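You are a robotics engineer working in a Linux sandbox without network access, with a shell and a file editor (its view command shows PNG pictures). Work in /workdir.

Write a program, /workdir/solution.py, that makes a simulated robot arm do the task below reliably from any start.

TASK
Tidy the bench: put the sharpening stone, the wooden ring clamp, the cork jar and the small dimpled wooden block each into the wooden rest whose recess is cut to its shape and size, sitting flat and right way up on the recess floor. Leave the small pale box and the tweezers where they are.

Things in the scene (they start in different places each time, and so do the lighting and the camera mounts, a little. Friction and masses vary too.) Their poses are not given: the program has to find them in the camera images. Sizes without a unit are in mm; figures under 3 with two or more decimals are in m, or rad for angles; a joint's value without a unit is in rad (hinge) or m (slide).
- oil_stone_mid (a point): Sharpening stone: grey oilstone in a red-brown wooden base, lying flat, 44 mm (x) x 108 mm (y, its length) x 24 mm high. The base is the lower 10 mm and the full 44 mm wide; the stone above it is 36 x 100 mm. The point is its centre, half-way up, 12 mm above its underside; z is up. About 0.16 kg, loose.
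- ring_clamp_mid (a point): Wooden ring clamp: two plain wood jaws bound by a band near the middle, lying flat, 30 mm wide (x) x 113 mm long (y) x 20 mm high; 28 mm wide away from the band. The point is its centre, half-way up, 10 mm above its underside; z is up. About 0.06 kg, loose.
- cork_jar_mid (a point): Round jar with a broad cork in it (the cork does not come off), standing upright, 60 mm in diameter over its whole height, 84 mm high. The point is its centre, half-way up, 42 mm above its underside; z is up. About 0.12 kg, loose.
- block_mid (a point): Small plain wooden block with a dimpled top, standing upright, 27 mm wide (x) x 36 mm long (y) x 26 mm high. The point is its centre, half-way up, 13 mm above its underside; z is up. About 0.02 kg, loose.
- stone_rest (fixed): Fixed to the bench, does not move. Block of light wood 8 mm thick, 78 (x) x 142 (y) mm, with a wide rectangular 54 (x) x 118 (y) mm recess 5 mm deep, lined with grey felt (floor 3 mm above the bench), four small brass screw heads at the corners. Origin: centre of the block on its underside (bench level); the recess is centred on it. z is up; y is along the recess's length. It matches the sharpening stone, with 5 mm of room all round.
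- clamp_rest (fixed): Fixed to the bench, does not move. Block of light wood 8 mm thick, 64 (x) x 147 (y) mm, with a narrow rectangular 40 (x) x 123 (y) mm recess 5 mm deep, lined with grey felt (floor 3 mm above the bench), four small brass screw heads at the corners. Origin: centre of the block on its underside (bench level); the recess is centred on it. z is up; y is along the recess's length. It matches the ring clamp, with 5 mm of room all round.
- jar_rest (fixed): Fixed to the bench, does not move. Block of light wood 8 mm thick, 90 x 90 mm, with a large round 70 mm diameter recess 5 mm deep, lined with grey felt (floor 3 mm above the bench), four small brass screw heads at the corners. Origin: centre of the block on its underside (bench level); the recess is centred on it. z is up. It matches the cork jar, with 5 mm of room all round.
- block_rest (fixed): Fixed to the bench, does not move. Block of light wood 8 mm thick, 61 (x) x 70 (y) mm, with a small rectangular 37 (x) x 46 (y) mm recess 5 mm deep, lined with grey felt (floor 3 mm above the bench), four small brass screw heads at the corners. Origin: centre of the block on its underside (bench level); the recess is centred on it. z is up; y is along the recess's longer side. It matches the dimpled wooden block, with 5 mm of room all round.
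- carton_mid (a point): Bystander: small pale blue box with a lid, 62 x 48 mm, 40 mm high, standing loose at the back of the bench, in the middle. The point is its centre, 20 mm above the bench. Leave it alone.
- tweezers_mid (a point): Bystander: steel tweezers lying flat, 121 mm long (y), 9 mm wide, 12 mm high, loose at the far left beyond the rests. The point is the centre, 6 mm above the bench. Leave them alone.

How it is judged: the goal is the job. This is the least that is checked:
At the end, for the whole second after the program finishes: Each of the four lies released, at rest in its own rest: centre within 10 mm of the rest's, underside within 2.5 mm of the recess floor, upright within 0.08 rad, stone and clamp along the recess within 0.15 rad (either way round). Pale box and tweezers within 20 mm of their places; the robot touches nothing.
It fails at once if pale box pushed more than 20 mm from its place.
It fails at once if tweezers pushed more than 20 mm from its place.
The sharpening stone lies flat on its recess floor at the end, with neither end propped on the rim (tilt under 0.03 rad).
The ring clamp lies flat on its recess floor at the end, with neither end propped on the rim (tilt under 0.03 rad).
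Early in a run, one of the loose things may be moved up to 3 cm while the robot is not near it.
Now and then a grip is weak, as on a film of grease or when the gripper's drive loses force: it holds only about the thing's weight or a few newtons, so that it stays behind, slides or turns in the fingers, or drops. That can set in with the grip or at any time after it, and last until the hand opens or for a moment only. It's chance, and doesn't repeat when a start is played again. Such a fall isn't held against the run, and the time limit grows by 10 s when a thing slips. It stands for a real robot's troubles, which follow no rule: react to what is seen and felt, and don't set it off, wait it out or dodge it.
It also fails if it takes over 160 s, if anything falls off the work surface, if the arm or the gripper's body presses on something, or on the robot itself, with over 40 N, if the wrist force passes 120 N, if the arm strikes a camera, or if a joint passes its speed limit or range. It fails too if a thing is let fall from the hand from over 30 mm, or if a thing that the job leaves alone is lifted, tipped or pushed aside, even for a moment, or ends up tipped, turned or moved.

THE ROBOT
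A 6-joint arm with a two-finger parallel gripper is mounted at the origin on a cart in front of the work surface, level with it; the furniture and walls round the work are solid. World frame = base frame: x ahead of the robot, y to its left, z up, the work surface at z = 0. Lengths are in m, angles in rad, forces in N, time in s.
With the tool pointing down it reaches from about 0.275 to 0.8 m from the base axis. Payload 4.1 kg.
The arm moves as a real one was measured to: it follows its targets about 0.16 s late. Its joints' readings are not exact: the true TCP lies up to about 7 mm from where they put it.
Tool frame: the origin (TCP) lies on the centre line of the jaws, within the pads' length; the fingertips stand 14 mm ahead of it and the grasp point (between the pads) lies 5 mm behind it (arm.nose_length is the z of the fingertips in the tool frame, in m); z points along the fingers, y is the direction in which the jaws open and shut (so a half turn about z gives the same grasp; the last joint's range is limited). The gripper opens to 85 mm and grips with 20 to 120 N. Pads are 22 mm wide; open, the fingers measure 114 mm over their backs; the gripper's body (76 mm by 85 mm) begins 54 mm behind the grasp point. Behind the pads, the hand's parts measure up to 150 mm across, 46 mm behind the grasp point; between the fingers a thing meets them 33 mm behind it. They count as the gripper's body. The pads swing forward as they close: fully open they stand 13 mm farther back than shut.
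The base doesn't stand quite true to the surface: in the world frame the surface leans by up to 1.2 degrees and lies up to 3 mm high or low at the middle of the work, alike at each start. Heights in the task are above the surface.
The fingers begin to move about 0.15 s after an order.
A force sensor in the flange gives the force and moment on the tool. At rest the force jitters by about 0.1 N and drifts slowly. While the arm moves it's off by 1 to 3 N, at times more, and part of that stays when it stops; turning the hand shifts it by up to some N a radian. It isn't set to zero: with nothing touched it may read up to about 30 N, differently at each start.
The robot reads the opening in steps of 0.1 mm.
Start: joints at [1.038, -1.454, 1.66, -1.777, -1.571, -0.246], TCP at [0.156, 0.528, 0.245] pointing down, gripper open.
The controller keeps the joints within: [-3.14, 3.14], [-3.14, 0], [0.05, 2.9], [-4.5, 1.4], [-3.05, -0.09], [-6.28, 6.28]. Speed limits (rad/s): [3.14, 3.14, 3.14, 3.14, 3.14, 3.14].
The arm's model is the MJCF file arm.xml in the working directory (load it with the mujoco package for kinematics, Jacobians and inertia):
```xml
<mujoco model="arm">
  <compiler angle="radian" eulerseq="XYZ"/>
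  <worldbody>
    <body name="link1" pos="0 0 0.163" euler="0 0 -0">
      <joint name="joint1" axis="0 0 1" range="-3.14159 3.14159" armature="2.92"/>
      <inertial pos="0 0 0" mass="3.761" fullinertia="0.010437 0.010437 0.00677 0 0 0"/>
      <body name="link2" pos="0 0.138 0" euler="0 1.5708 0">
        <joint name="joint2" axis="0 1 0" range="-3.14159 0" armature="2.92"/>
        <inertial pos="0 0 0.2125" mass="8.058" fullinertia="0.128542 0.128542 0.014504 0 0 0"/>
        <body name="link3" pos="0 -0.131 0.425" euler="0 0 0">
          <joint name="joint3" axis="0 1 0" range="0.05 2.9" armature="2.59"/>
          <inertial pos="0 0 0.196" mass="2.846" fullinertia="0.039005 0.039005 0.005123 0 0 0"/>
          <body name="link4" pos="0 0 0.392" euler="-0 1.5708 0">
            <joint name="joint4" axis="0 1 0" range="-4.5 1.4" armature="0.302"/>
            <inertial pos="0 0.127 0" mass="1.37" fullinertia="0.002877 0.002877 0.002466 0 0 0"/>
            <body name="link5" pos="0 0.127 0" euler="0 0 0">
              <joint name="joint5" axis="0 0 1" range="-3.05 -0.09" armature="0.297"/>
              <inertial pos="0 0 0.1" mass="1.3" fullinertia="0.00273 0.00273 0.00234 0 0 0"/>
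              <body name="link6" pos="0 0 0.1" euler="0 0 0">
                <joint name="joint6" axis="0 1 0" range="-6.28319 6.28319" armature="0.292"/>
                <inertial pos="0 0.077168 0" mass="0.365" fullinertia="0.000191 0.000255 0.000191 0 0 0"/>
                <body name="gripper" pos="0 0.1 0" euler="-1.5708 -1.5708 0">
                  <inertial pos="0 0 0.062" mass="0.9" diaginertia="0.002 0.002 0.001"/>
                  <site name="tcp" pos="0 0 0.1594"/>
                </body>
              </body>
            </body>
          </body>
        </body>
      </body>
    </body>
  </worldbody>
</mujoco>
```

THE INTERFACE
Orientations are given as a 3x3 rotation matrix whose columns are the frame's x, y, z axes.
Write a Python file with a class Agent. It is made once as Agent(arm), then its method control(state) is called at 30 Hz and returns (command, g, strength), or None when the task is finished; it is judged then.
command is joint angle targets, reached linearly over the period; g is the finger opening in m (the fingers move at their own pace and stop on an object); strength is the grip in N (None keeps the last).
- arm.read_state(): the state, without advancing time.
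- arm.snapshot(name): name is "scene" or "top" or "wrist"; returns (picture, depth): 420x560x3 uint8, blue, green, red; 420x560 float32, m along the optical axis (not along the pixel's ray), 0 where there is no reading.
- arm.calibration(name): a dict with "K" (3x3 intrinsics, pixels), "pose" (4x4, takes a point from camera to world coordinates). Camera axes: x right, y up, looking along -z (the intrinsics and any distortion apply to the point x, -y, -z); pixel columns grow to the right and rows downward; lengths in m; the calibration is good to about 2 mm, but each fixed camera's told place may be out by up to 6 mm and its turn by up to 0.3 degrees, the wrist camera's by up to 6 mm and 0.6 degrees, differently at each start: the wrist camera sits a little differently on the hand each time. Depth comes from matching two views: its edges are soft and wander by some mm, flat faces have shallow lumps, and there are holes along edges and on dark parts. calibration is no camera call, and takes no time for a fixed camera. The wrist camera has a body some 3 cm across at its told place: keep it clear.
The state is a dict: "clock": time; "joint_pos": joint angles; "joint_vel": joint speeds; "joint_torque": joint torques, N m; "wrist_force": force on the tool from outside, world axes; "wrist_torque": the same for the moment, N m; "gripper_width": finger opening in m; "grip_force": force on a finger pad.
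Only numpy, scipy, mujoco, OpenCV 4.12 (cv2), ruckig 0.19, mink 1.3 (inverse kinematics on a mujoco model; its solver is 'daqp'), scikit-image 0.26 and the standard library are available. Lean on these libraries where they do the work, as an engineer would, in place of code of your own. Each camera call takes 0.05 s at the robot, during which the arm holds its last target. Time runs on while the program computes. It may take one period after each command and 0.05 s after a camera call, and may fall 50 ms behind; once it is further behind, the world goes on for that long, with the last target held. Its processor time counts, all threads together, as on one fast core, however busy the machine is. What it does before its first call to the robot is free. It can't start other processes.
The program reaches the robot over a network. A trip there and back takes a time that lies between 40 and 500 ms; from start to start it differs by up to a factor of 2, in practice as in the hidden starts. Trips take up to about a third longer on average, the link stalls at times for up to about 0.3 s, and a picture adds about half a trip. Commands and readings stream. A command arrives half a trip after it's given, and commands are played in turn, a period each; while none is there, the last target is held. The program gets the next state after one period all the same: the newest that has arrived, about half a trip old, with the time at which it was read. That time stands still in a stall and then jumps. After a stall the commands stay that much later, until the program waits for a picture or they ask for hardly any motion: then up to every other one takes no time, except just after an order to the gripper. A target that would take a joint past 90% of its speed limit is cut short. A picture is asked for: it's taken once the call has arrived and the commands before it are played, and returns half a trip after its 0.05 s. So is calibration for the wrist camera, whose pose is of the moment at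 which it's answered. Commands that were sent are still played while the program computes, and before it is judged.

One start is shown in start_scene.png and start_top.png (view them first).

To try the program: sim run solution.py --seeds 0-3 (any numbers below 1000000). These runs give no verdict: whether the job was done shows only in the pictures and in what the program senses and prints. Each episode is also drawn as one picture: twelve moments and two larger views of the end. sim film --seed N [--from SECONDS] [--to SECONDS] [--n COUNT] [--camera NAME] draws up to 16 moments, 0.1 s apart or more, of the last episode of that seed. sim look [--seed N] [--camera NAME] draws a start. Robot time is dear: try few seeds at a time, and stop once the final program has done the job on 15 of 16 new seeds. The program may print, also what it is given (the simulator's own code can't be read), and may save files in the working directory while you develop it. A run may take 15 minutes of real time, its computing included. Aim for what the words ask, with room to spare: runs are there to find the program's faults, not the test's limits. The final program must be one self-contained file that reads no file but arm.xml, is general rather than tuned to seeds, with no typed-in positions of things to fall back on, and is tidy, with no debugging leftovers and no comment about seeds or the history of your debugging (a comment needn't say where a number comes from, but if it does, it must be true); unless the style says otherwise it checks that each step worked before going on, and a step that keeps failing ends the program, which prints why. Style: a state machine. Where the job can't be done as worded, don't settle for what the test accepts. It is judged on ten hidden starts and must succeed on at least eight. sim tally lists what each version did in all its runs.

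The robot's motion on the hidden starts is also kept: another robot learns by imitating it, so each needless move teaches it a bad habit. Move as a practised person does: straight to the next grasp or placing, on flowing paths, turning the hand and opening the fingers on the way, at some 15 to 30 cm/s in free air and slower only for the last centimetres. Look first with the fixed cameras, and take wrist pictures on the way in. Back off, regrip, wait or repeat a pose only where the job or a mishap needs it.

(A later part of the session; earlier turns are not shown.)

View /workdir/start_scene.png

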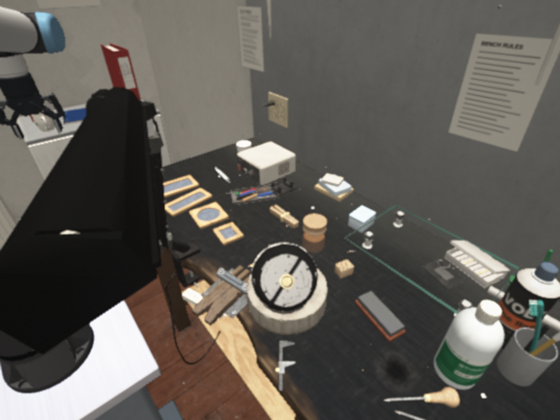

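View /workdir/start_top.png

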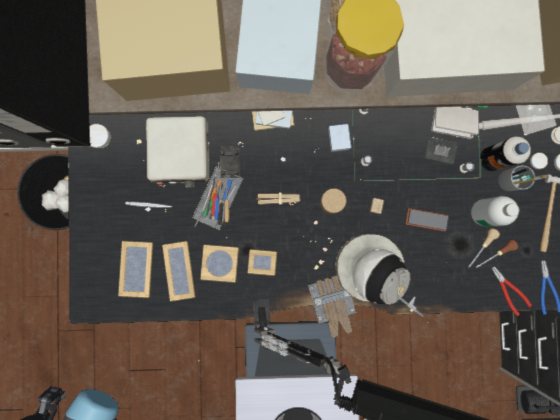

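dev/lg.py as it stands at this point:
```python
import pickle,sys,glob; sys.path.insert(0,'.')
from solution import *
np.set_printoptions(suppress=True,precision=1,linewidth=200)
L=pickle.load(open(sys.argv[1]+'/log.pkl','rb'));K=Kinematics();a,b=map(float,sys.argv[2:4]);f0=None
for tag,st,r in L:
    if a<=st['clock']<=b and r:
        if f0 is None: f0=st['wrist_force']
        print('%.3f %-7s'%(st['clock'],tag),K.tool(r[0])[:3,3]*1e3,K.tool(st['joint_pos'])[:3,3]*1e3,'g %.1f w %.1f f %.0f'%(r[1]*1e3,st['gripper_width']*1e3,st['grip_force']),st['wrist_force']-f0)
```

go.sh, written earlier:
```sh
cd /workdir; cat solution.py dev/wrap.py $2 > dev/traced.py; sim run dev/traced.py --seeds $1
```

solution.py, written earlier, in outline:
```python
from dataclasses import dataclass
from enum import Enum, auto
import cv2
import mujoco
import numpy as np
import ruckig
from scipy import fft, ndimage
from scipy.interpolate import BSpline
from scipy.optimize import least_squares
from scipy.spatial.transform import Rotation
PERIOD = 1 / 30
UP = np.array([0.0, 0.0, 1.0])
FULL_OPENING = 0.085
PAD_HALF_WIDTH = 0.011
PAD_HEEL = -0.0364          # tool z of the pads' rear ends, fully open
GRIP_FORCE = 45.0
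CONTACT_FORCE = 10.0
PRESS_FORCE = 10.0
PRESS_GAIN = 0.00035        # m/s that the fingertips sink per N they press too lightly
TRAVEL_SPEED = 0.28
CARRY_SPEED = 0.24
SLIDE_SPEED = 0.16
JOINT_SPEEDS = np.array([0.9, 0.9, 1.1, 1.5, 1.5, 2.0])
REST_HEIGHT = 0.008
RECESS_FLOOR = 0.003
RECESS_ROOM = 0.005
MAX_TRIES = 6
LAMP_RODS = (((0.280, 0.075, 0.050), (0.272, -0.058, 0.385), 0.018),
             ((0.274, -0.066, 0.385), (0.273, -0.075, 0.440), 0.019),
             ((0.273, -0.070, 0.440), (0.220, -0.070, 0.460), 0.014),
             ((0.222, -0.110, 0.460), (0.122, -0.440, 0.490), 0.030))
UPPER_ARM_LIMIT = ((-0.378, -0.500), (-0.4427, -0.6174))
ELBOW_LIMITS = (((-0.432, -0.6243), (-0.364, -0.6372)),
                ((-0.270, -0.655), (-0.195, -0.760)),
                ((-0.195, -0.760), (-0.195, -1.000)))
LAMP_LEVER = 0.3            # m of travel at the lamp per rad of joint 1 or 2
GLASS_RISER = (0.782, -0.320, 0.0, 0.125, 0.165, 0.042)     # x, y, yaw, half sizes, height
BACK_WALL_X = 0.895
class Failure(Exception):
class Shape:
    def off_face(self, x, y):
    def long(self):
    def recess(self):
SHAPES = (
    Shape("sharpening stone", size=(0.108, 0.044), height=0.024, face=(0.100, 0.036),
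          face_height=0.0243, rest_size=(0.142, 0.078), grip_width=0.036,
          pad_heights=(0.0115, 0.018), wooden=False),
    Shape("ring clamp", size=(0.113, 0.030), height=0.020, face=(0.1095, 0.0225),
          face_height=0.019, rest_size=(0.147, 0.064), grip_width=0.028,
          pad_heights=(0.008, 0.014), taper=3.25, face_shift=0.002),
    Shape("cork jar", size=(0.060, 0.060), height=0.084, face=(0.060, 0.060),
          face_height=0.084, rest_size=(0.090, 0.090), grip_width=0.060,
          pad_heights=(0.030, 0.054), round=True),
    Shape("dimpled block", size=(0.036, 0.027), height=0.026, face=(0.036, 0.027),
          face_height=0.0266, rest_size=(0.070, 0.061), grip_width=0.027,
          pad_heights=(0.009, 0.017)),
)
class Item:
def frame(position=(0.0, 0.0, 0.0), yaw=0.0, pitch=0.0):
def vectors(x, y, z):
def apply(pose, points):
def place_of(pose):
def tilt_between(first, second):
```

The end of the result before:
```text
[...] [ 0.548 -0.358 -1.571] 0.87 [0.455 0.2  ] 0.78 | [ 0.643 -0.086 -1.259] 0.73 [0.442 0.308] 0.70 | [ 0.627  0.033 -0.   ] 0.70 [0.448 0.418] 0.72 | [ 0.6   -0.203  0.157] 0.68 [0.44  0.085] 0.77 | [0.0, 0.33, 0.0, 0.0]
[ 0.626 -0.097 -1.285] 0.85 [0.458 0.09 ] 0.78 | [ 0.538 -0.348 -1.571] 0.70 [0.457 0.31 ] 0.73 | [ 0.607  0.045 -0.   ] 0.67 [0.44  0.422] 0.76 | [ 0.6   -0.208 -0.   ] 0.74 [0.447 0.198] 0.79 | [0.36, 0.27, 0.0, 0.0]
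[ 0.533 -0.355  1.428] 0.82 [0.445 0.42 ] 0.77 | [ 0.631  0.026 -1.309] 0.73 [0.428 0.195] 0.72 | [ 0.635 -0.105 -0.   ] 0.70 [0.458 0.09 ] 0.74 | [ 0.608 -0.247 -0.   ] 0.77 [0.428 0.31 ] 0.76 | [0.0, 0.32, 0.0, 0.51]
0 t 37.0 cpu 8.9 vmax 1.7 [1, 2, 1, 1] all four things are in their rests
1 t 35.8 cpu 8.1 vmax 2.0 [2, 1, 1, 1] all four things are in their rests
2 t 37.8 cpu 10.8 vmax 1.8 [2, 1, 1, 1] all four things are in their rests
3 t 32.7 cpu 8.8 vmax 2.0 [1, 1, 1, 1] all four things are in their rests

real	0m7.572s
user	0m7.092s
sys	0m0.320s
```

```bash
cd /workdir && export OMP_NUM_THREADS=1 OPENBLAS_NUM_THREADS=1 && cat > dev/run.sh <<'E'
cd /workdir; bash dev/go.sh $1 > data/run_$1.txt; grep -v -e ' d ' -e '->' -e 'is in its rest' -e printed data/run_$1.txt; grep -e ' check ' data/run_$1.txt | cut -c1-75
E
bash dev/run.sh 100-103
```

```text
seed 100: ran (61.22 s, 1.88 s of it while the program computed)
  peaks (forces smoothed over 0.04 s; joint_speed as a share of its limit): {'wrist_N': 12.56, 'joint_speed': 0.63}
    data/r21579684
          braked [ 1.1116 -0.269  -2.9675]
          braked [-0.1864 -0.2445 -1.6678]
      29.3 s  the dimpled block is slipping
          braked [-0.5514 -1.5819 -5.3671]
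      48.2 s  the cork jar slipped out of the fingers
      59.6 s  all four things are in their rests
seed 101: ran (47.28 s, 1.52 s of it while the program computed)
  peaks (forces smoothed over 0.04 s; joint_speed as a share of its limit): {'wrist_N': 13.4, 'joint_speed': 0.51}
    data/r21579831
      45.8 s  all four things are in their rests
seed 102: ran (74.99 s, 2.69 s of it while the program computed)
  peaks (forces smoothed over 0.04 s; joint_speed as a share of its limit): {'wrist_N': 115.06, 'joint_speed': 0.61}
    data/r21579957
          braked [-0.0687 -1.8012 -4.9546]
       6.9 s  the cork jar is slipping
          braked [-2.038   9.8426 52.4779]
      34.8 s  the dimpled block is not where it was let go
      40.5 s  cannot make out the dimpled block over its rest
      48.3 s  cannot make out the dimpled block over its rest
      55.8 s  cannot make out the dimpled block over its rest
      63.3 s  cannot make out the dimpled block over its rest
      71.0 s  cannot make out the dimpled block over its rest
      73.5 s  stopped in CHOOSE: the dimpled block is not in its rest after 6 tries
seed 103: ran (47.63 s, 1.53 s of it while the program computed)
  peaks (forces smoothed over 0.04 s; joint_speed as a share of its limit): {'wrist_N': 13.63, 'joint_speed': 0.49}
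    data/r21579481
      46.2 s  all four things are in their rests
seed 100 drawn, picture: /workdir/pics/film_28_100.png
seed 101 drawn, picture: /workdir/pics/film_28_101.png
seed 102 drawn, picture: /workdir/pics/film_28_102.png
seed 103 drawn, picture: /workdir/pics/film_28_103.png
4 run
          check ring  d [-0.6 -0.1  3.3] yaw 0.000 tilt 0.010 [ 0.4651  0.1
          check sharp d [-0.8  0.1  2.9] yaw -0.000 tilt 0.005 [ 0.4537  0.
          check dimpl d [ 0.3 -0.1 -0. ] yaw -0.000 tilt 0.014 [ 0.605  -0.
          check dimpl d [0.5 0.2 2.9] yaw 0.000 tilt 0.013 [0.4549 0.2991 1
          check cork  d [ 0.9 -0.2  3. ] yaw -0.000 tilt 0.004 [0.4587 0.08
          check ring  d [0.1 0.1 3.3] yaw -0.000 tilt 0.009 [ 0.4663  0.298
          check dimpl d [-0.4 -0.   3. ] yaw -0.000 tilt 0.016 [0.4631 0.07
          check cork  d [-0.1 -0.1  2.9] yaw -0.000 tilt 0.001 [ 0.4377  0.
          check sharp d [0.1 0.  2.8] yaw 0.020 tilt 0.003 [ 0.4458  0.4069
          check cork  d [0.6 0.1 0.2] yaw 0.000 tilt 0.002 [ 0.6317  0.0359
          check cork  d [-0.1  0.6  3.1] yaw -0.000 tilt 0.002 [ 0.4302  0.
          check ring  d [ 0.1 -0.1  3.3] yaw 0.000 tilt 0.008 [0.4674 0.298
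          check dimpl d [-1.7 -0.2 -6.9] yaw -0.056 tilt 0.009 [ 0.5667  0.
          check dimpl d [-0.9 -0.7 -6.9] yaw 0.111 tilt 0.021 [0.5673 0.115
          check dimpl d [-1.3  1.  -6.9] yaw -0.075 tilt 0.040 [ 0.5683  0.
          check dimpl d [29.4 -0.3 -6.9] yaw 0.000 tilt 0.034 [0.5966 0.115
          check dimpl d [ 3.  -0.4 -6.9] yaw -0.050 tilt 0.039 [ 0.5864  0.
          check ring  d [ 0.2 -0.1  3.2] yaw 0.000 tilt 0.011 [ 0.4603  0.1
          check dimpl d [0.4 0.9 3. ] yaw 0.000 tilt 0.012 [0.4449 0.4172 1
          check cork  d [0.6 0.8 2.9] yaw 0.000 tilt 0.002 [ 0.4559  0.3016
          check sharp d [0.  0.1 2.9] yaw -0.000 tilt 0.003 [0.4375 0.0788
```

```bash
cd /workdir && sed -n '/^seed 100: /,/^seed 101: /p;/^seed 102: /,/^seed 103: /p' data/run_100-103.txt | cut -c1-130 | head -130; python dev/show.py data/r21579957 8 20
```

View /workdir/data/a.png

```text
seed 100: ran (61.22 s, 1.88 s of it while the program computed)
  peaks (forces smoothed over 0.04 s; joint_speed as a share of its limit): {'wrist_N': 12.56, 'joint_speed': 0.63}
  printed:
    data/r21579684
       0.0 reach ring  -> [0.631  0.0469 0.0967] az 101 tilt 29 w 0.0854
          aim ring  d [-4.3  3.   0.3] yaw -0.000 tilt 0.010 [ 0.6372  0.0298 -1.39  ]
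       4.8 take ring  -> [0.6371 0.0302 0.0283] az 100 tilt 29 w 0.0540 cost 0.9 [ 1.7503  0.5125  0.0108 -0.0008]
       6.6 carry ring  -> [0.4761 0.1776 0.0564] az 4 tilt 29 w 0.0268
          align rest d [2.64 7.63 0.  ] z 0.0002
          align ring  d [-0.7  0.2  0.9] yaw 0.018 tilt 0.012 [ 0.4765  0.1774 -3.0456]
       8.9 set_down ring  -> [0.4641 0.1927 0.0314] az 3 tilt 29 w 0.0267
          check ring  d [-0.6 -0.1  3.3] yaw 0.000 tilt 0.010 [ 0.4651  0.193  -3.0424]
      10.9 s  the ring clamp is in its rest
      10.9 reach sharp -> [ 0.6053 -0.0715  0.0837] az 108 tilt 56 w 0.0480
          aim sharp d [-3.8  4.5 -0.1] yaw -0.020 tilt 0.002 [ 0.6206 -0.1036 -1.2552]
      13.8 take sharp -> [ 0.6199 -0.1014  0.0286] az 107 tilt 54 w 0.0620 cost 1.0 [1.8745 0.9345 0.0128 0.0007]
      15.6 carry sharp -> [0.4011 0.3818 0.059 ] az 176 tilt 50 w 0.0345
          braked [ 1.1116 -0.269  -2.9675]
          inspect sharp d [-0.1  0.4  1. ] yaw 0.000 tilt 0.018 [ 0.6197 -0.1007 -1.2656]
      16.7 carry sharp -> [0.3999 0.3822 0.062 ] az 175 tilt 51 w 0.0341
          align rest d [ 6.52  6.97 -0.01] z 0.0024
          align sharp d [0.7 0.1 0. ] yaw -0.000 tilt 0.003 [ 0.4013  0.3818 -0.0851]
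      20.3 set_down sharp -> [0.4514 0.4122 0.0377] az 171 tilt 54 w 0.0341
          check sharp d [-0.8  0.1  2.9] yaw -0.000 tilt 0.005 [ 0.4537  0.4123 -0.1552]
      22.5 s  the sharpening stone is in its rest
      22.5 reach dimpl -> [ 0.6339 -0.2437  0.0906] az 22 tilt 48 w 0.0620
          aim dimpl d [ 2.9  3.9 -0.1] yaw -0.169 tilt 0.013 [ 0.6055 -0.2512  0.1454]
      26.5 take dimpl -> [ 0.6032 -0.2519  0.0301] az 17 tilt 47 w 0.0620 cost 2.6 [ 0.2945  0.8216  0.0142 -0.0044]
      28.5 carry dimpl -> [0.4621 0.3212 0.061 ] az 88 tilt 45 w 0.0253
          braked [-0.1864 -0.2445 -1.6678]
          inspect dimpl d [-0.8  0.6  0.3] yaw -0.000 tilt 0.008 [ 0.6045 -0.2509  0.2967]
      29.3 s  the dimpled block is slipping
      29.3 set_down dimpl -> [ 0.603  -0.2522  0.0309] az 17 tilt 47 w 0.0260
          check dimpl d [ 0.3 -0.1 -0. ] yaw -0.000 tilt 0.014 [ 0.605  -0.2517  0.2967]
      31.1 reach dimpl -> [ 0.6341 -0.2404  0.0918] az 20 tilt 47 w 0.0450
          aim dimpl d [ 0.4 -0.1 -0. ] yaw -0.000 tilt 0.017 [ 0.6054 -0.2517  0.2967]
      32.8 take dimpl -> [ 0.6032 -0.2525  0.0304] az 19 tilt 48 w 0.0620 cost 2.4 [ 0.3271  0.8358  0.0146 -0.0044]
      34.7 carry dimpl -> [0.4749 0.3232 0.0637] az 88 tilt 47 w 0.0244
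          align rest d [ 5.21  6.67 -0.01] z 0.0014
          align dimpl d [-0.9  1.1  0.8] yaw -0.000 tilt 0.015 [0.4741 0.3254 1.5322]
      38.7 set_down dimpl -> [0.4547 0.2968 0.0366] az 90 tilt 47 w 0.0244
          check dimpl d [0.5 0.2 2.9] yaw 0.000 tilt 0.013 [0.4549 0.2991 1.5654]
      40.5 s  the dimpled block is in its rest
      40.5 reach cork  -> [ 0.5893 -0.3213  0.103 ] az 38 tilt 69 w 0.0450
          aim cork  d [0.3 2.1 0.2] yaw 0.000 tilt 0.012 [ 0.5343 -0.3659  0.    ]
      44.5 take cork  -> [ 0.5522 -0.351   0.0606] az 40 tilt 71 w 0.0850 cost 10.9 [0.6924 1.2407 0.0486 0.0308]
      46.6 carry cork  -> [0.5965 0.0605 0.097 ] az 36 tilt 61 w 0.0443
          braked [-0.5514 -1.5819 -5.3671]
          inspect cork  d [-24.6 -42.8  -1.5] yaw -0.015 tilt 0.186 [ 0.5302 -0.3623 -0.0494]
      48.2 s  the cork jar slipped out of the fingers
          search cork  d [-7.3  2.3  0.1] yaw -0.000 tilt 0.010 [ 0.5289 -0.3656 -0.0183]
      49.6 reach cork  -> [ 0.5843 -0.3176  0.1032] az 38 tilt 70 w 0.0850
          aim cork  d [ 1.1 -0.9  0.2] yaw 0.000 tilt 0.005 [ 0.53   -0.3665 -0.0183]
      51.0 take cork  -> [ 0.5475 -0.3521  0.0551] az 40 tilt 71 w 0.0850 cost 11.2 [0.691  1.2427 0.0439 0.0301]
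      53.1 carry cork  -> [0.5818 0.0713 0.086 ] az 41 tilt 60 w 0.0450
          align rest d [ 0.89  9.6  -0.  ] z -0.0011
          align cork  d [ 0.5 -1.6  0.8] yaw -0.000 tilt 0.035 [ 0.5746  0.0623 -0.0055]
      56.4 set_down cork  -> [0.476  0.1012 0.0597] az 41 tilt 72 w 0.0434
          check cork  d [ 0.9 -0.2  3. ] yaw -0.000 tilt 0.004 [0.4587 0.0844 0.0091]
      58.9 s  the cork jar is in its rest
      58.9 leave cork  -> [0.5019 0.1237 0.1066] az 41 tilt 72 w 0.0780
      59.6 s  all four things are in their rests
seed 101: ran (47.28 s, 1.52 s of it while the program computed)
seed 102: ran (74.99 s, 2.69 s of it while the program computed)
  peaks (forces smoothed over 0.04 s; joint_speed as a share of its limit): {'wrist_N': 115.06, 'joint_speed': 0.61}
  printed:
    data/r21579957
       0.0 reach cork  -> [0.6535 0.0653 0.1342] az 54 tilt 54 w 0.0854
          aim cork  d [-7.  -8.6  0.3] yaw -0.000 tilt 0.005 [ 0.63    0.0344 -0.0001]
       4.3 take cork  -> [0.6259 0.0286 0.0675] az 54 tilt 54 w 0.0850 cost 0.6 [0.9443 0.9385 0.0531 0.0006]
       6.0 carry cork  -> [0.5324 0.0786 0.0945] az -5 tilt 52 w 0.0570
          braked [-0.0687 -1.8012 -4.9546]
          inspect cork  d [1.2 1.3 0.4] yaw -0.000 tilt 0.008 [ 0.6311  0.0359 -0.0003]
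       6.9 s  the cork jar is slipping
       6.9 set_down cork  -> [0.6262 0.0291 0.0759] az 54 tilt 54 w 0.0580
          check cork  d [0.6 0.1 0.2] yaw 0.000 tilt 0.002 [ 0.6317  0.0359 -0.0003]
       8.2 reach cork  -> [0.6482 0.0588 0.1238] az 54 tilt 54 w 0.0780
          aim cork  d [-0.2  0.5  0.2] yaw -0.000 tilt 0.004 [ 0.6315  0.0365 -0.0003]
       9.7 take cork  -> [0.6271 0.0304 0.0687] az 54 tilt 54 w 0.0850 cost 0.6 [0.9446 0.9441 0.0538 0.0002]
      11.4 carry cork  -> [0.5313 0.0634 0.0967] az -7 tilt 53 w 0.0565
          align rest d [-8.2  -6.15 -0.05] z -0.0008
          align cork  d [-1.3 -0.3  0.4] yaw -0.000 tilt 0.006 [ 0.5397  0.0635 -1.0545]
      13.1 set_down cork  -> [0.4235 0.0842 0.0708] az -7 tilt 54 w 0.0564
          check cork  d [-0.1  0.6  3.1] yaw -0.000 tilt 0.002 [ 0.4302  0.0842 -1.0605]
      15.2 s  the cork jar is in its rest
      15.2 reach ring  -> [ 0.6345 -0.0825  0.0871] az 90 tilt 34 w 0.0780
          aim ring  d [10.6 -9.7  0.3] yaw -0.018 tilt 0.007 [ 0.6279 -0.1091 -1.5389]
      17.6 take ring  -> [ 0.6278 -0.1074  0.0272] az 91 tilt 45 w 0.0540 cost 1.1 [ 1.5964  0.7901  0.0106 -0.0002]
      19.4 carry ring  -> [0.42   0.2937 0.058 ] az 177 tilt 48 w 0.0267
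          align rest d [-4.7  -6.88  0.01] z 0.0007
          align ring  d [-1.5  0.1  0.1] yaw -0.000 tilt 0.006 [ 0.4225  0.2935 -0.065 ]
      22.7 set_down ring  -> [0.467  0.2979 0.0316] az -180 tilt 45 w 0.0267
          check ring  d [ 0.1 -0.1  3.3] yaw 0.000 tilt 0.008 [0.4674 0.298  0.0069]
      24.5 s  the ring clamp is in its rest
      24.5 reach dimpl -> [ 0.6379 -0.1932  0.0897] az 5 tilt 42 w 0.0480
          aim dimpl d [ -9.1 -11.6   0.1] yaw -0.224 tilt 0.014 [ 0.6029 -0.2066 -0.2247]
      28.0 take dimpl -> [ 0.6036 -0.2065  0.0279] az 4 tilt 45 w 0.0620 cost 3.3 [ 0.0746  0.7826  0.0119 -0.0013]
      29.8 carry dimpl -> [0.5495 0.2566 0.0603] az -2 tilt 43 w 0.0251
          align rest d [-4.25 -4.33  0.04] z 0.0013
          align dimpl d [-3.2  1.5  0.8] yaw -0.056 tilt 0.009 [ 0.5465  0.258  -0.0761]
      32.9 set_down dimpl -> [0.5092 0.3008 0.0339] az 5 tilt 44 w 0.0251
          braked [-2.038   9.8426 52.4779]
      34.8 s  the dimpled block is not where it was let go
          search dimpl d [-48.6   1.9  -4. ] yaw -0.000 tilt 0.037 [0.4572 0.301  0.0362]
      35.5 reach dimpl -> [0.4789 0.302  0.1002] az 2 tilt 27 w 0.0620
          aim dimpl d [-26.6   0.3  -4. ] yaw 0.000 tilt 0.013 [0.4306 0.3003 0.0363]
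      37.1 take dimpl -> [0.4326 0.3005 0.0268] az 4 tilt 27 w 0.0620 cost 2.0 [0.0641 0.4757 0.013  0.0008]
      38.8 carry dimpl -> [0.5176 0.3019 0.0664] az 0 tilt 25 w 0.0244
          align rest d [-23.16  -2.41  -0.12] z 0.0010
      40.5 s  cannot make out the dimpled block over its rest
      40.5 set_down dimpl -> [0.5703 0.1157 0.0299] az 0 tilt 27 w 0.0244
          check dimpl d [-1.7 -0.2 -6.9] yaw -0.056 tilt 0.009 [ 0.5667  0.1156 -0.0518]
      43.2 reach dimpl -> [0.5915 0.1139 0.0963] az -4 tilt 32 w 0.0450
          aim dimpl d [32.1  1.  -6.9] yaw -0.000 tilt 0.025 [ 0.5989  0.115  -0.0521]
      44.6 take dimpl -> [0.6007 0.1147 0.0213] az -10 tilt 28 w 0.0620 cost 2.0 [-0.1793  0.4969  0.0105  0.0006]
      46.3 carry dimpl -> [0.5356 0.2545 0.0618] az -1 tilt 30 w 0.0282
          align rest d [-0.2  -0.27  0.02] z 0.0011
      48.3 s  cannot make out the dimpled block over its rest
      48.3 set_down dimpl -> [0.5701 0.1162 0.0274] az 1 tilt 28 w 0.0282
          check dimpl d [-0.9 -0.7 -6.9] yaw 0.111 tilt 0.021 [0.5673 0.1155 0.1276]
      50.7 reach dimpl -> [0.59   0.1182 0.0961] az 7 tilt 29 w 0.0450
          aim dimpl d [-1.5 -0.  -6.9] yaw 0.000 tilt 0.031 [0.5659 0.1153 0.1275]
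      52.2 take dimpl -> [0.5667 0.1154 0.0219] az 8 tilt 27 w 0.0620 cost 1.5 [ 0.1434  0.4679  0.0112 -0.0003]
      53.9 carry dimpl -> [0.5295 0.2569 0.0634] az 2 tilt 29 w 0.0275
          align rest d [-0.96  0.76 -0.04] z 0.0011
      55.8 s  cannot make out the dimpled block over its rest
      55.8 set_down dimpl -> [0.5704 0.1161 0.0281] az -3 tilt 27 w 0.0272
          check dimpl d [-1.3  1.  -6.9] yaw -0.075 tilt 0.040 [ 0.5683  0.1173 -0.1345]
      58.2 reach dimpl -> [0.5913 0.1152 0.0972] az -8 tilt 28 w 0.0450
          aim dimpl d [-2.5  0.3 -7. ] yaw 0.000 tilt 0.024 [ 0.566   0.1181 -0.1343]
```

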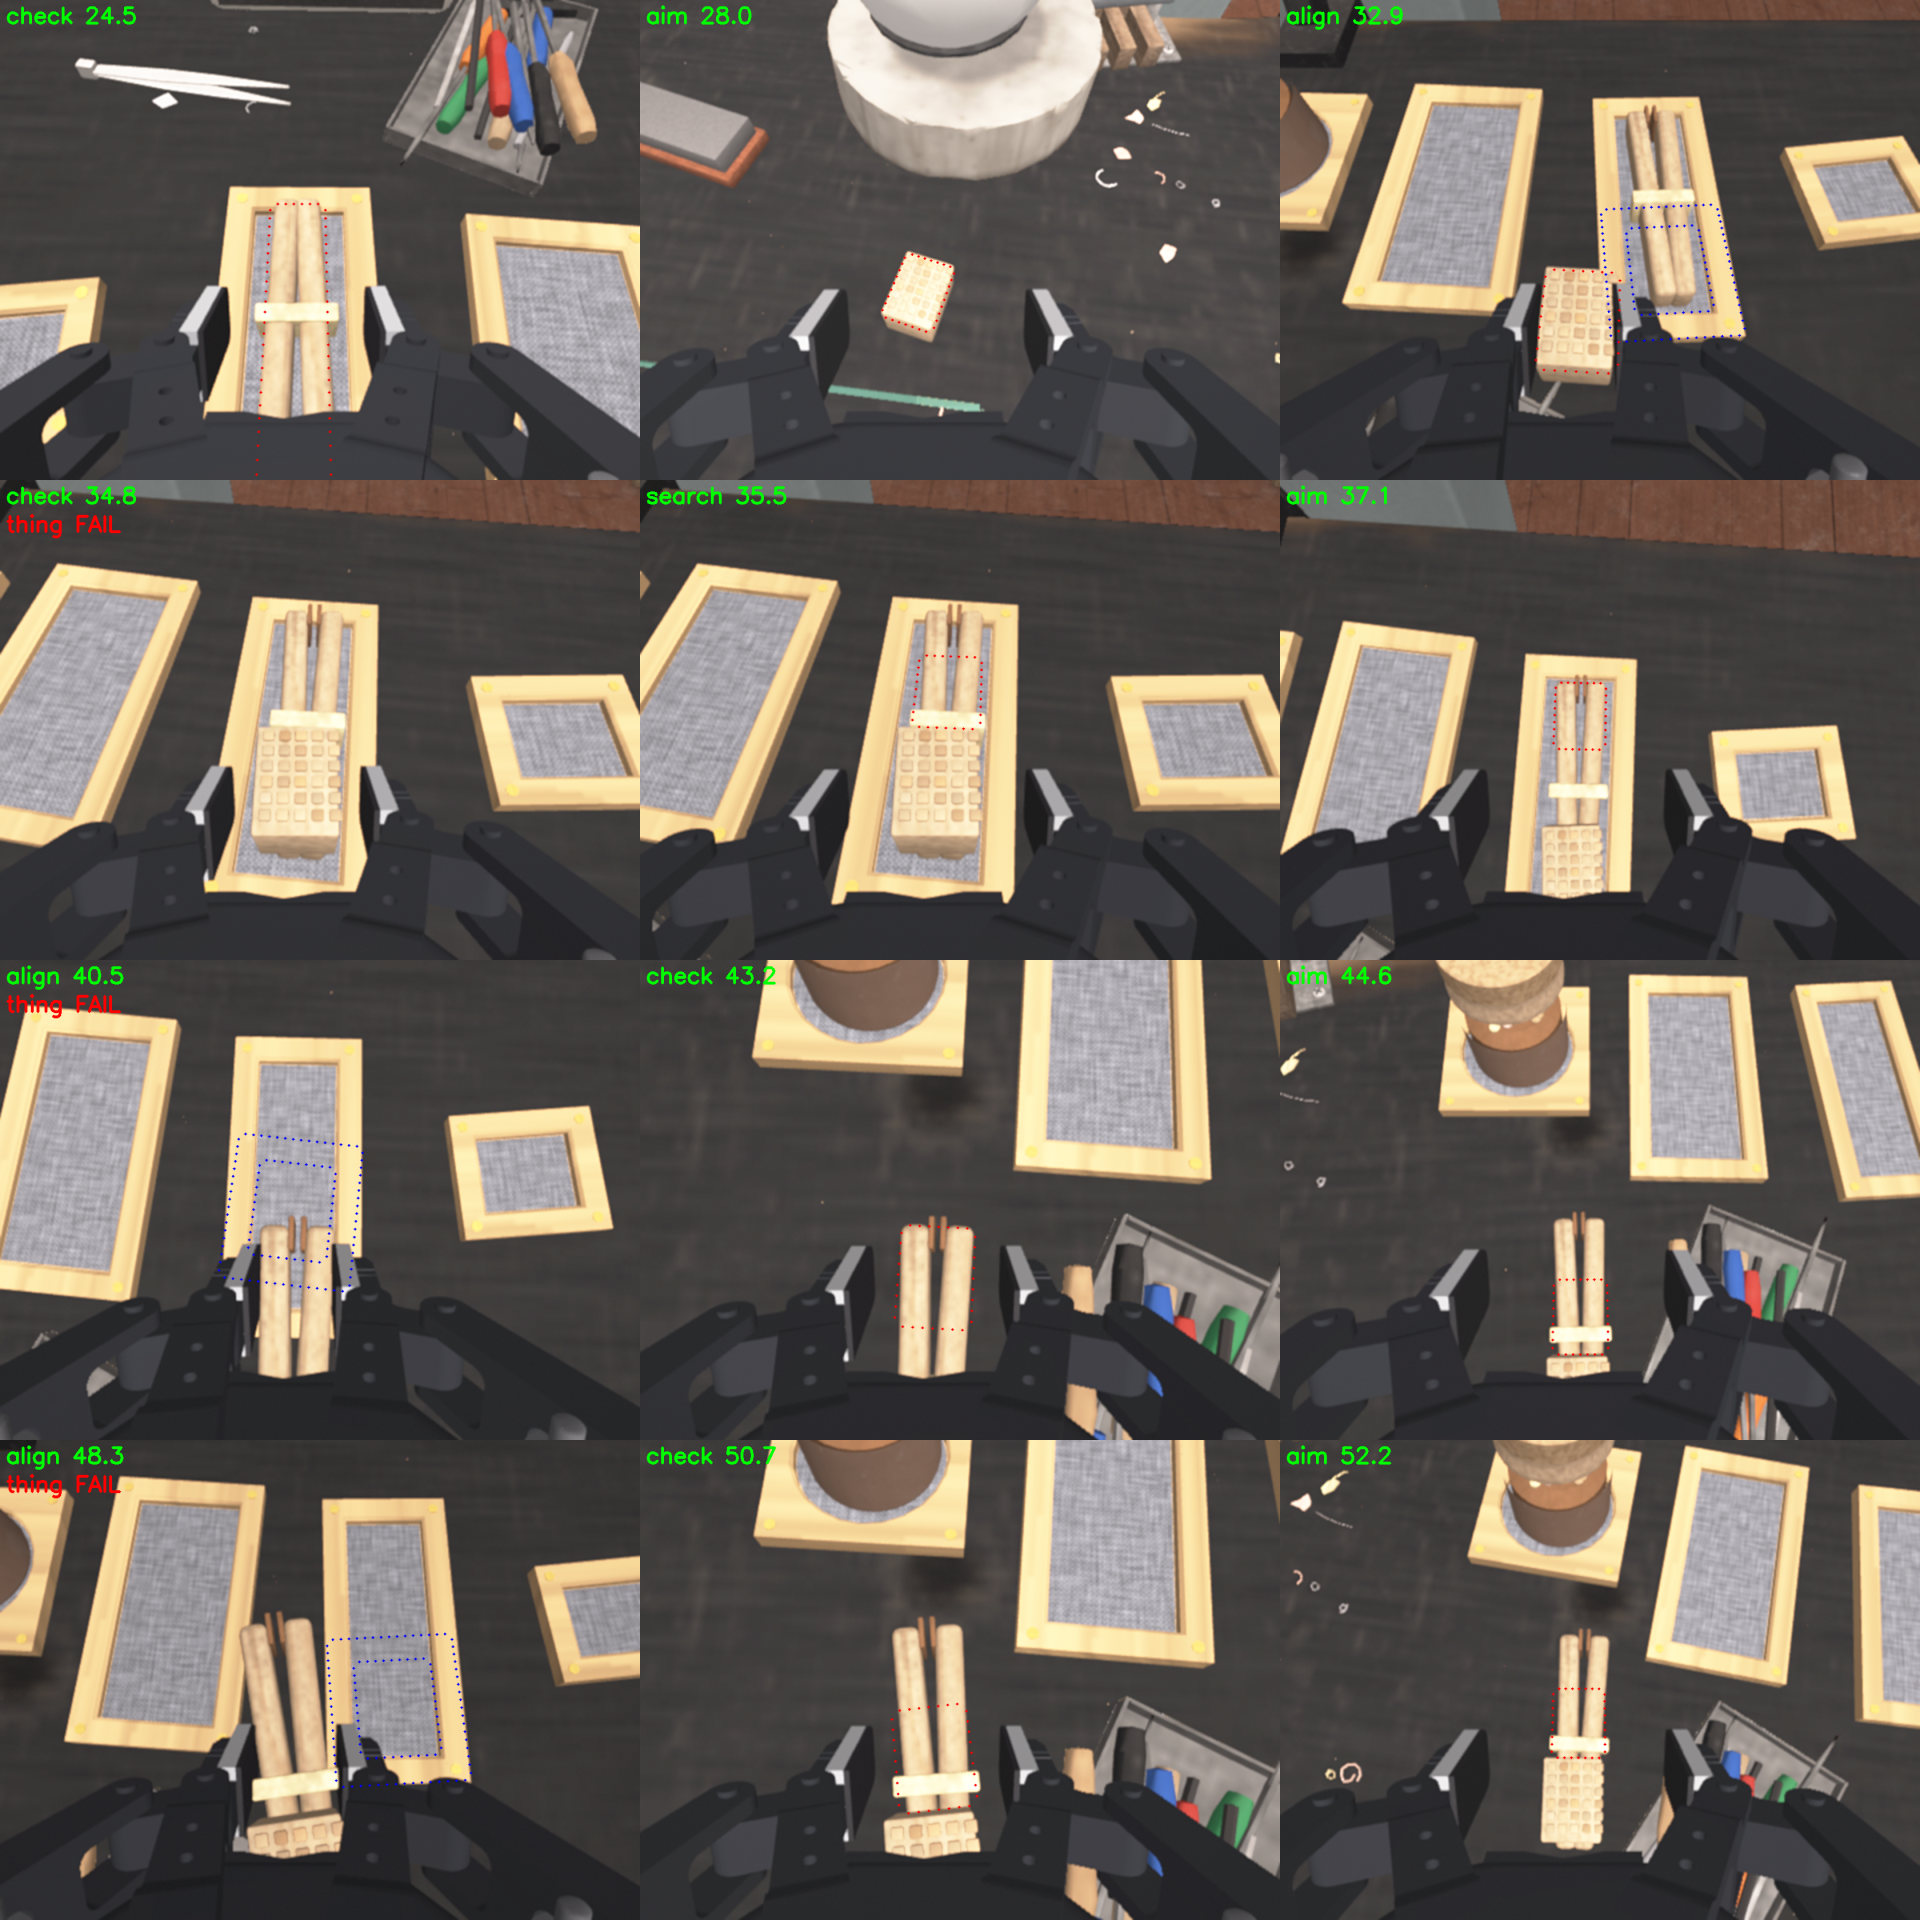

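```bash
cd /workdir && export OMP_NUM_THREADS=1; cat > dev/t3.py <<'E'
import pickle,glob,sys,time; sys.path.insert(0,'.')
from solution import *
np.set_printoptions(suppress=True,precision=3)
for D in sys.argv[1:]:
    r=pickle.load(open(D+'/v000.pkl','rb'));v=View(r['pic'],r['depth'],r['K'],r['pose'],np.zeros(3),.0035);o=[]
    for s in SHAPES:
        (p,a),(q,b)=v.spot_thing(s),v.spot_rest(s);o+=[p[:2],'%.2f'%a,q,'%.2f |'%b]
    print(*o,v.spot(lambda *k:v.match_rest(s,*k),(.44,.42,0),.04))
    cv2.imwrite('data/a.png',cv2.resize(np.vstack([r['pic'][180:330,60:340],np.dstack([v.wood*v.known*255]*3)[180:330,60:340].astype('u1')]),None,fx=4,fy=4,interpolation=0))
E
python dev/t3.py data/r21579957; python dev/lg.py data/r21579684 15.3 16.8 | cut -c1-16,55-| awk 'NR%2==0'; python dev/lg.py data/r21579684 28.2 29.5 | cut -c1-16,55-| awk 'NR%2==0';python dev/lg.py data/r21579684 46.2 48.3 | awk 'NR%2==0'
```

View /workdir/data/a.png

```text
[ 0.537 -0.366] 0.86 [ 0.46   0.197 -0.08 ] 0.78 | [ 0.637 -0.098] 0.73 [ 0.472  0.305 -0.   ] 0.74 | [0.637 0.043] 0.64 [ 0.438  0.09  -0.   ] 0.78 | [ 0.615 -0.193] 0.55 [ 0.51   0.305 -0.   ] 0.58 | (array([ 0.463,  0.417, -1.437]), 0.7845985293388367)
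15.325 take+   [ 28.8] g 0.0 w 60.6 f 0 [-0.4 -0.4  0.2]
15.367 take+   [ 28.7] g 0.0 w 54.9 f 0 [ 0.1 -0.4  0. ]
15.458 take+   [ 28.6] g 0.0 w 41.3 f 0 [-0.1  0.2  0.1]
15.542 take+   [ 28.8] g 0.0 w 34.5 f 46 [-0.5  0.6  2. ]
15.608 carry   [ 28.8] g 0.0 w 34.5 f 46 [-0.8  0.6  2. ]
15.650 carry   [ 28.8] g 0.0 w 34.5 f 46 [-0.3  0.5  2.6]
15.742 carry   [ 28.8] g 0.0 w 34.5 f 46 [-0.4  0.6  2.2]
15.783 carry   [ 28.8] g 0.0 w 34.5 f 46 [-0.4 -0.3  2.4]
15.842 carry   [ 28.8] g 0.0 w 35.4 f 20 [-0.2 -0.   1.9]
15.908 carry   [.7] g 0.0 w 35.5 f 17 [-0.2 -0.1  1.7]
16.000 carry   [.7] g 0.0 w 35.5 f 16 [ 0.2 -0.3  0.9]
16.067 carry   [.8] g 0.0 w 35.5 f 16 [-0.2 -0.7 -0.8]
16.108 carry+  [. ] g 0.0 w 35.5 f 16 [-0.  -0.5 -0.4]
16.175 carry+  [.1] g 0.0 w 35.5 f 15 [ 0.3 -0.  -0.9]
28.267 take+   [ 30.1] g 0.0 w 41.3 f 0 [0.1 0.  0.3]
28.325 take+   [ 30.1] g 0.0 w 32.6 f 0 [ 0.2 -0.2  0.3]
28.350 take+   [ 30.1] g 0.0 w 28.8 f 0 [0.3 0.2 0.4]
28.467 carry   [ 30.3] g 0.0 w 25.3 f 41 [0.5 0.1 2. ]
28.600 carry   [ 30.3] g 0.0 w 25.0 f 32 [0.7 0.1 0.3]
28.658 carry   [ 30.1] g 0.0 w 25.9 f 5 [0.3 0.1 0.1]
28.717 carry+  [ 30.1] g 0.0 w 26.0 f 1 [ 0.3 -0.2  0.3]
28.792 carry+  [ 30.1] g 0.0 w 26.0 f 1 [ 0.  -0.   0.4]
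28.842 set_down   30.1] g 0.0 w 26.0 f 1 [0.3 0.1 0.4]
46.267 take+   [ 552.2 -351.    60.6] [ 552.3 -351.    60.6] g 0.0 w 77.3 f 0 [-0.2  0.2 -0. ]
46.333 take+   [ 552.2 -351.    60.6] [ 552.3 -351.    60.6] g 0.0 w 68.1 f 0 [-0.1  0.1  0. ]
46.392 take+   [ 552.2 -351.    60.6] [ 552.2 -351.    60.6] g 0.0 w 59.8 f 0 [-0.2  0.3 -0.1]
46.467 take+   [ 552.2 -351.    60.6] [ 552.2 -351.    60.6] g 0.0 w 48.6 f 12 [0.7 2.3 4.3]
46.533 take+   [ 552.2 -351.    60.6] [ 552.3 -351.    60.9] g 0.0 w 44.7 f 38 [0.2 1.9 3.6]
46.592 carry   [ 552.2 -351.    60.6] [ 552.3 -351.    60.9] g 0.0 w 44.3 f 38 [0.2 1.1 3.5]
46.725 carry   [ 552.3 -350.9   60.8] [ 552.3 -351.1   60.9] g 0.0 w 44.3 f 38 [-0.2  0.8  3.2]
46.800 carry   [ 552.5 -350.5   61.7] [ 552.3 -351.1   60.9] g 0.0 w 44.3 f 38 [-0.3  0.9  3.5]
46.858 carry   [ 552.8 -349.9   63.7] [ 552.3 -351.1   60.9] g 0.0 w 44.3 f 38 [-0.2  1.   3.4]
46.883 carry   [ 552.8 -349.6   67.6] [ 552.3 -351.1   60.9] g 0.0 w 44.3 f 38 [0.  0.8 3. ]
46.983 carry   [ 552.8 -349.7   73.5] [ 552.3 -351.1   60.9] g 0.0 w 44.3 f 38 [0.1 0.9 3.1]
47.067 carry   [ 554.3 -347.8   78.6] [ 552.3 -351.    60.9] g 0.0 w 44.3 f 38 [-0.2  0.8  3.1]
47.133 carry   [ 557.5 -342.4   82.6] [ 552.3 -350.9   61. ] g 0.0 w 44.3 f 38 [-1.1  1.4  2.4]
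47.192 carry   [ 562.7 -332.7   86. ] [ 552.3 -350.7   61.3] g 0.0 w 44.2 f 38 [-0.4  0.7 -0.2]
47.267 carry   [ 570.3 -319.2   89. ] [ 552.5 -350.3   62.4] g 0.0 w 44.2 f 38 [-0.1 -0.2 -1.4]
47.333 carry   [ 579.2 -306.7   90.9] [ 552.6 -350.    64.6] g 0.0 w 40.0 f 1 [-0.1 -1.4 -1.5]
47.400 carry   [ 586.4 -297.2   91.7] [ 552.7 -349.7   68.5] g 0.0 w 29.5 f 1 [-0.8 -0.5 -1.2]
47.467 carry   [ 588.9 -293.7   91.8] [ 553.4 -348.9   73.1] g 0.0 w 18.8 f 0 [-0.3 -0.8 -0.5]
47.533 carry   [ 589.  -293.5   91.8] [ 555.1 -346.1   77.5] g 0.0 w 8.1 f 0 [-0.7 -0.8 -1.4]
47.600 carry+  [ 589.  -293.5   91.8] [ 558.5 -340.3   81.5] g 0.0 w 0.3 f 0 [ 0.  -1.  -0.2]
47.650 carry+  [ 589.  -293.5   91.8] [ 562.3 -333.7   84.1] g 0.0 w 0.0 f 0 [-0.5 -1.4  0.3]
48.200 carry+  [ 589.  -293.5   91.8] [ 588.9 -293.6   91.8] g 85.0 w 0.0 f 0 [-0.6 -0.1 -0.8]
48.267 carry+  [ 589.  -293.5   91.8] [ 589.  -293.6   91.8] g 85.0 w 0.0 f 0 [-0.9  0.1 -0.9]
```

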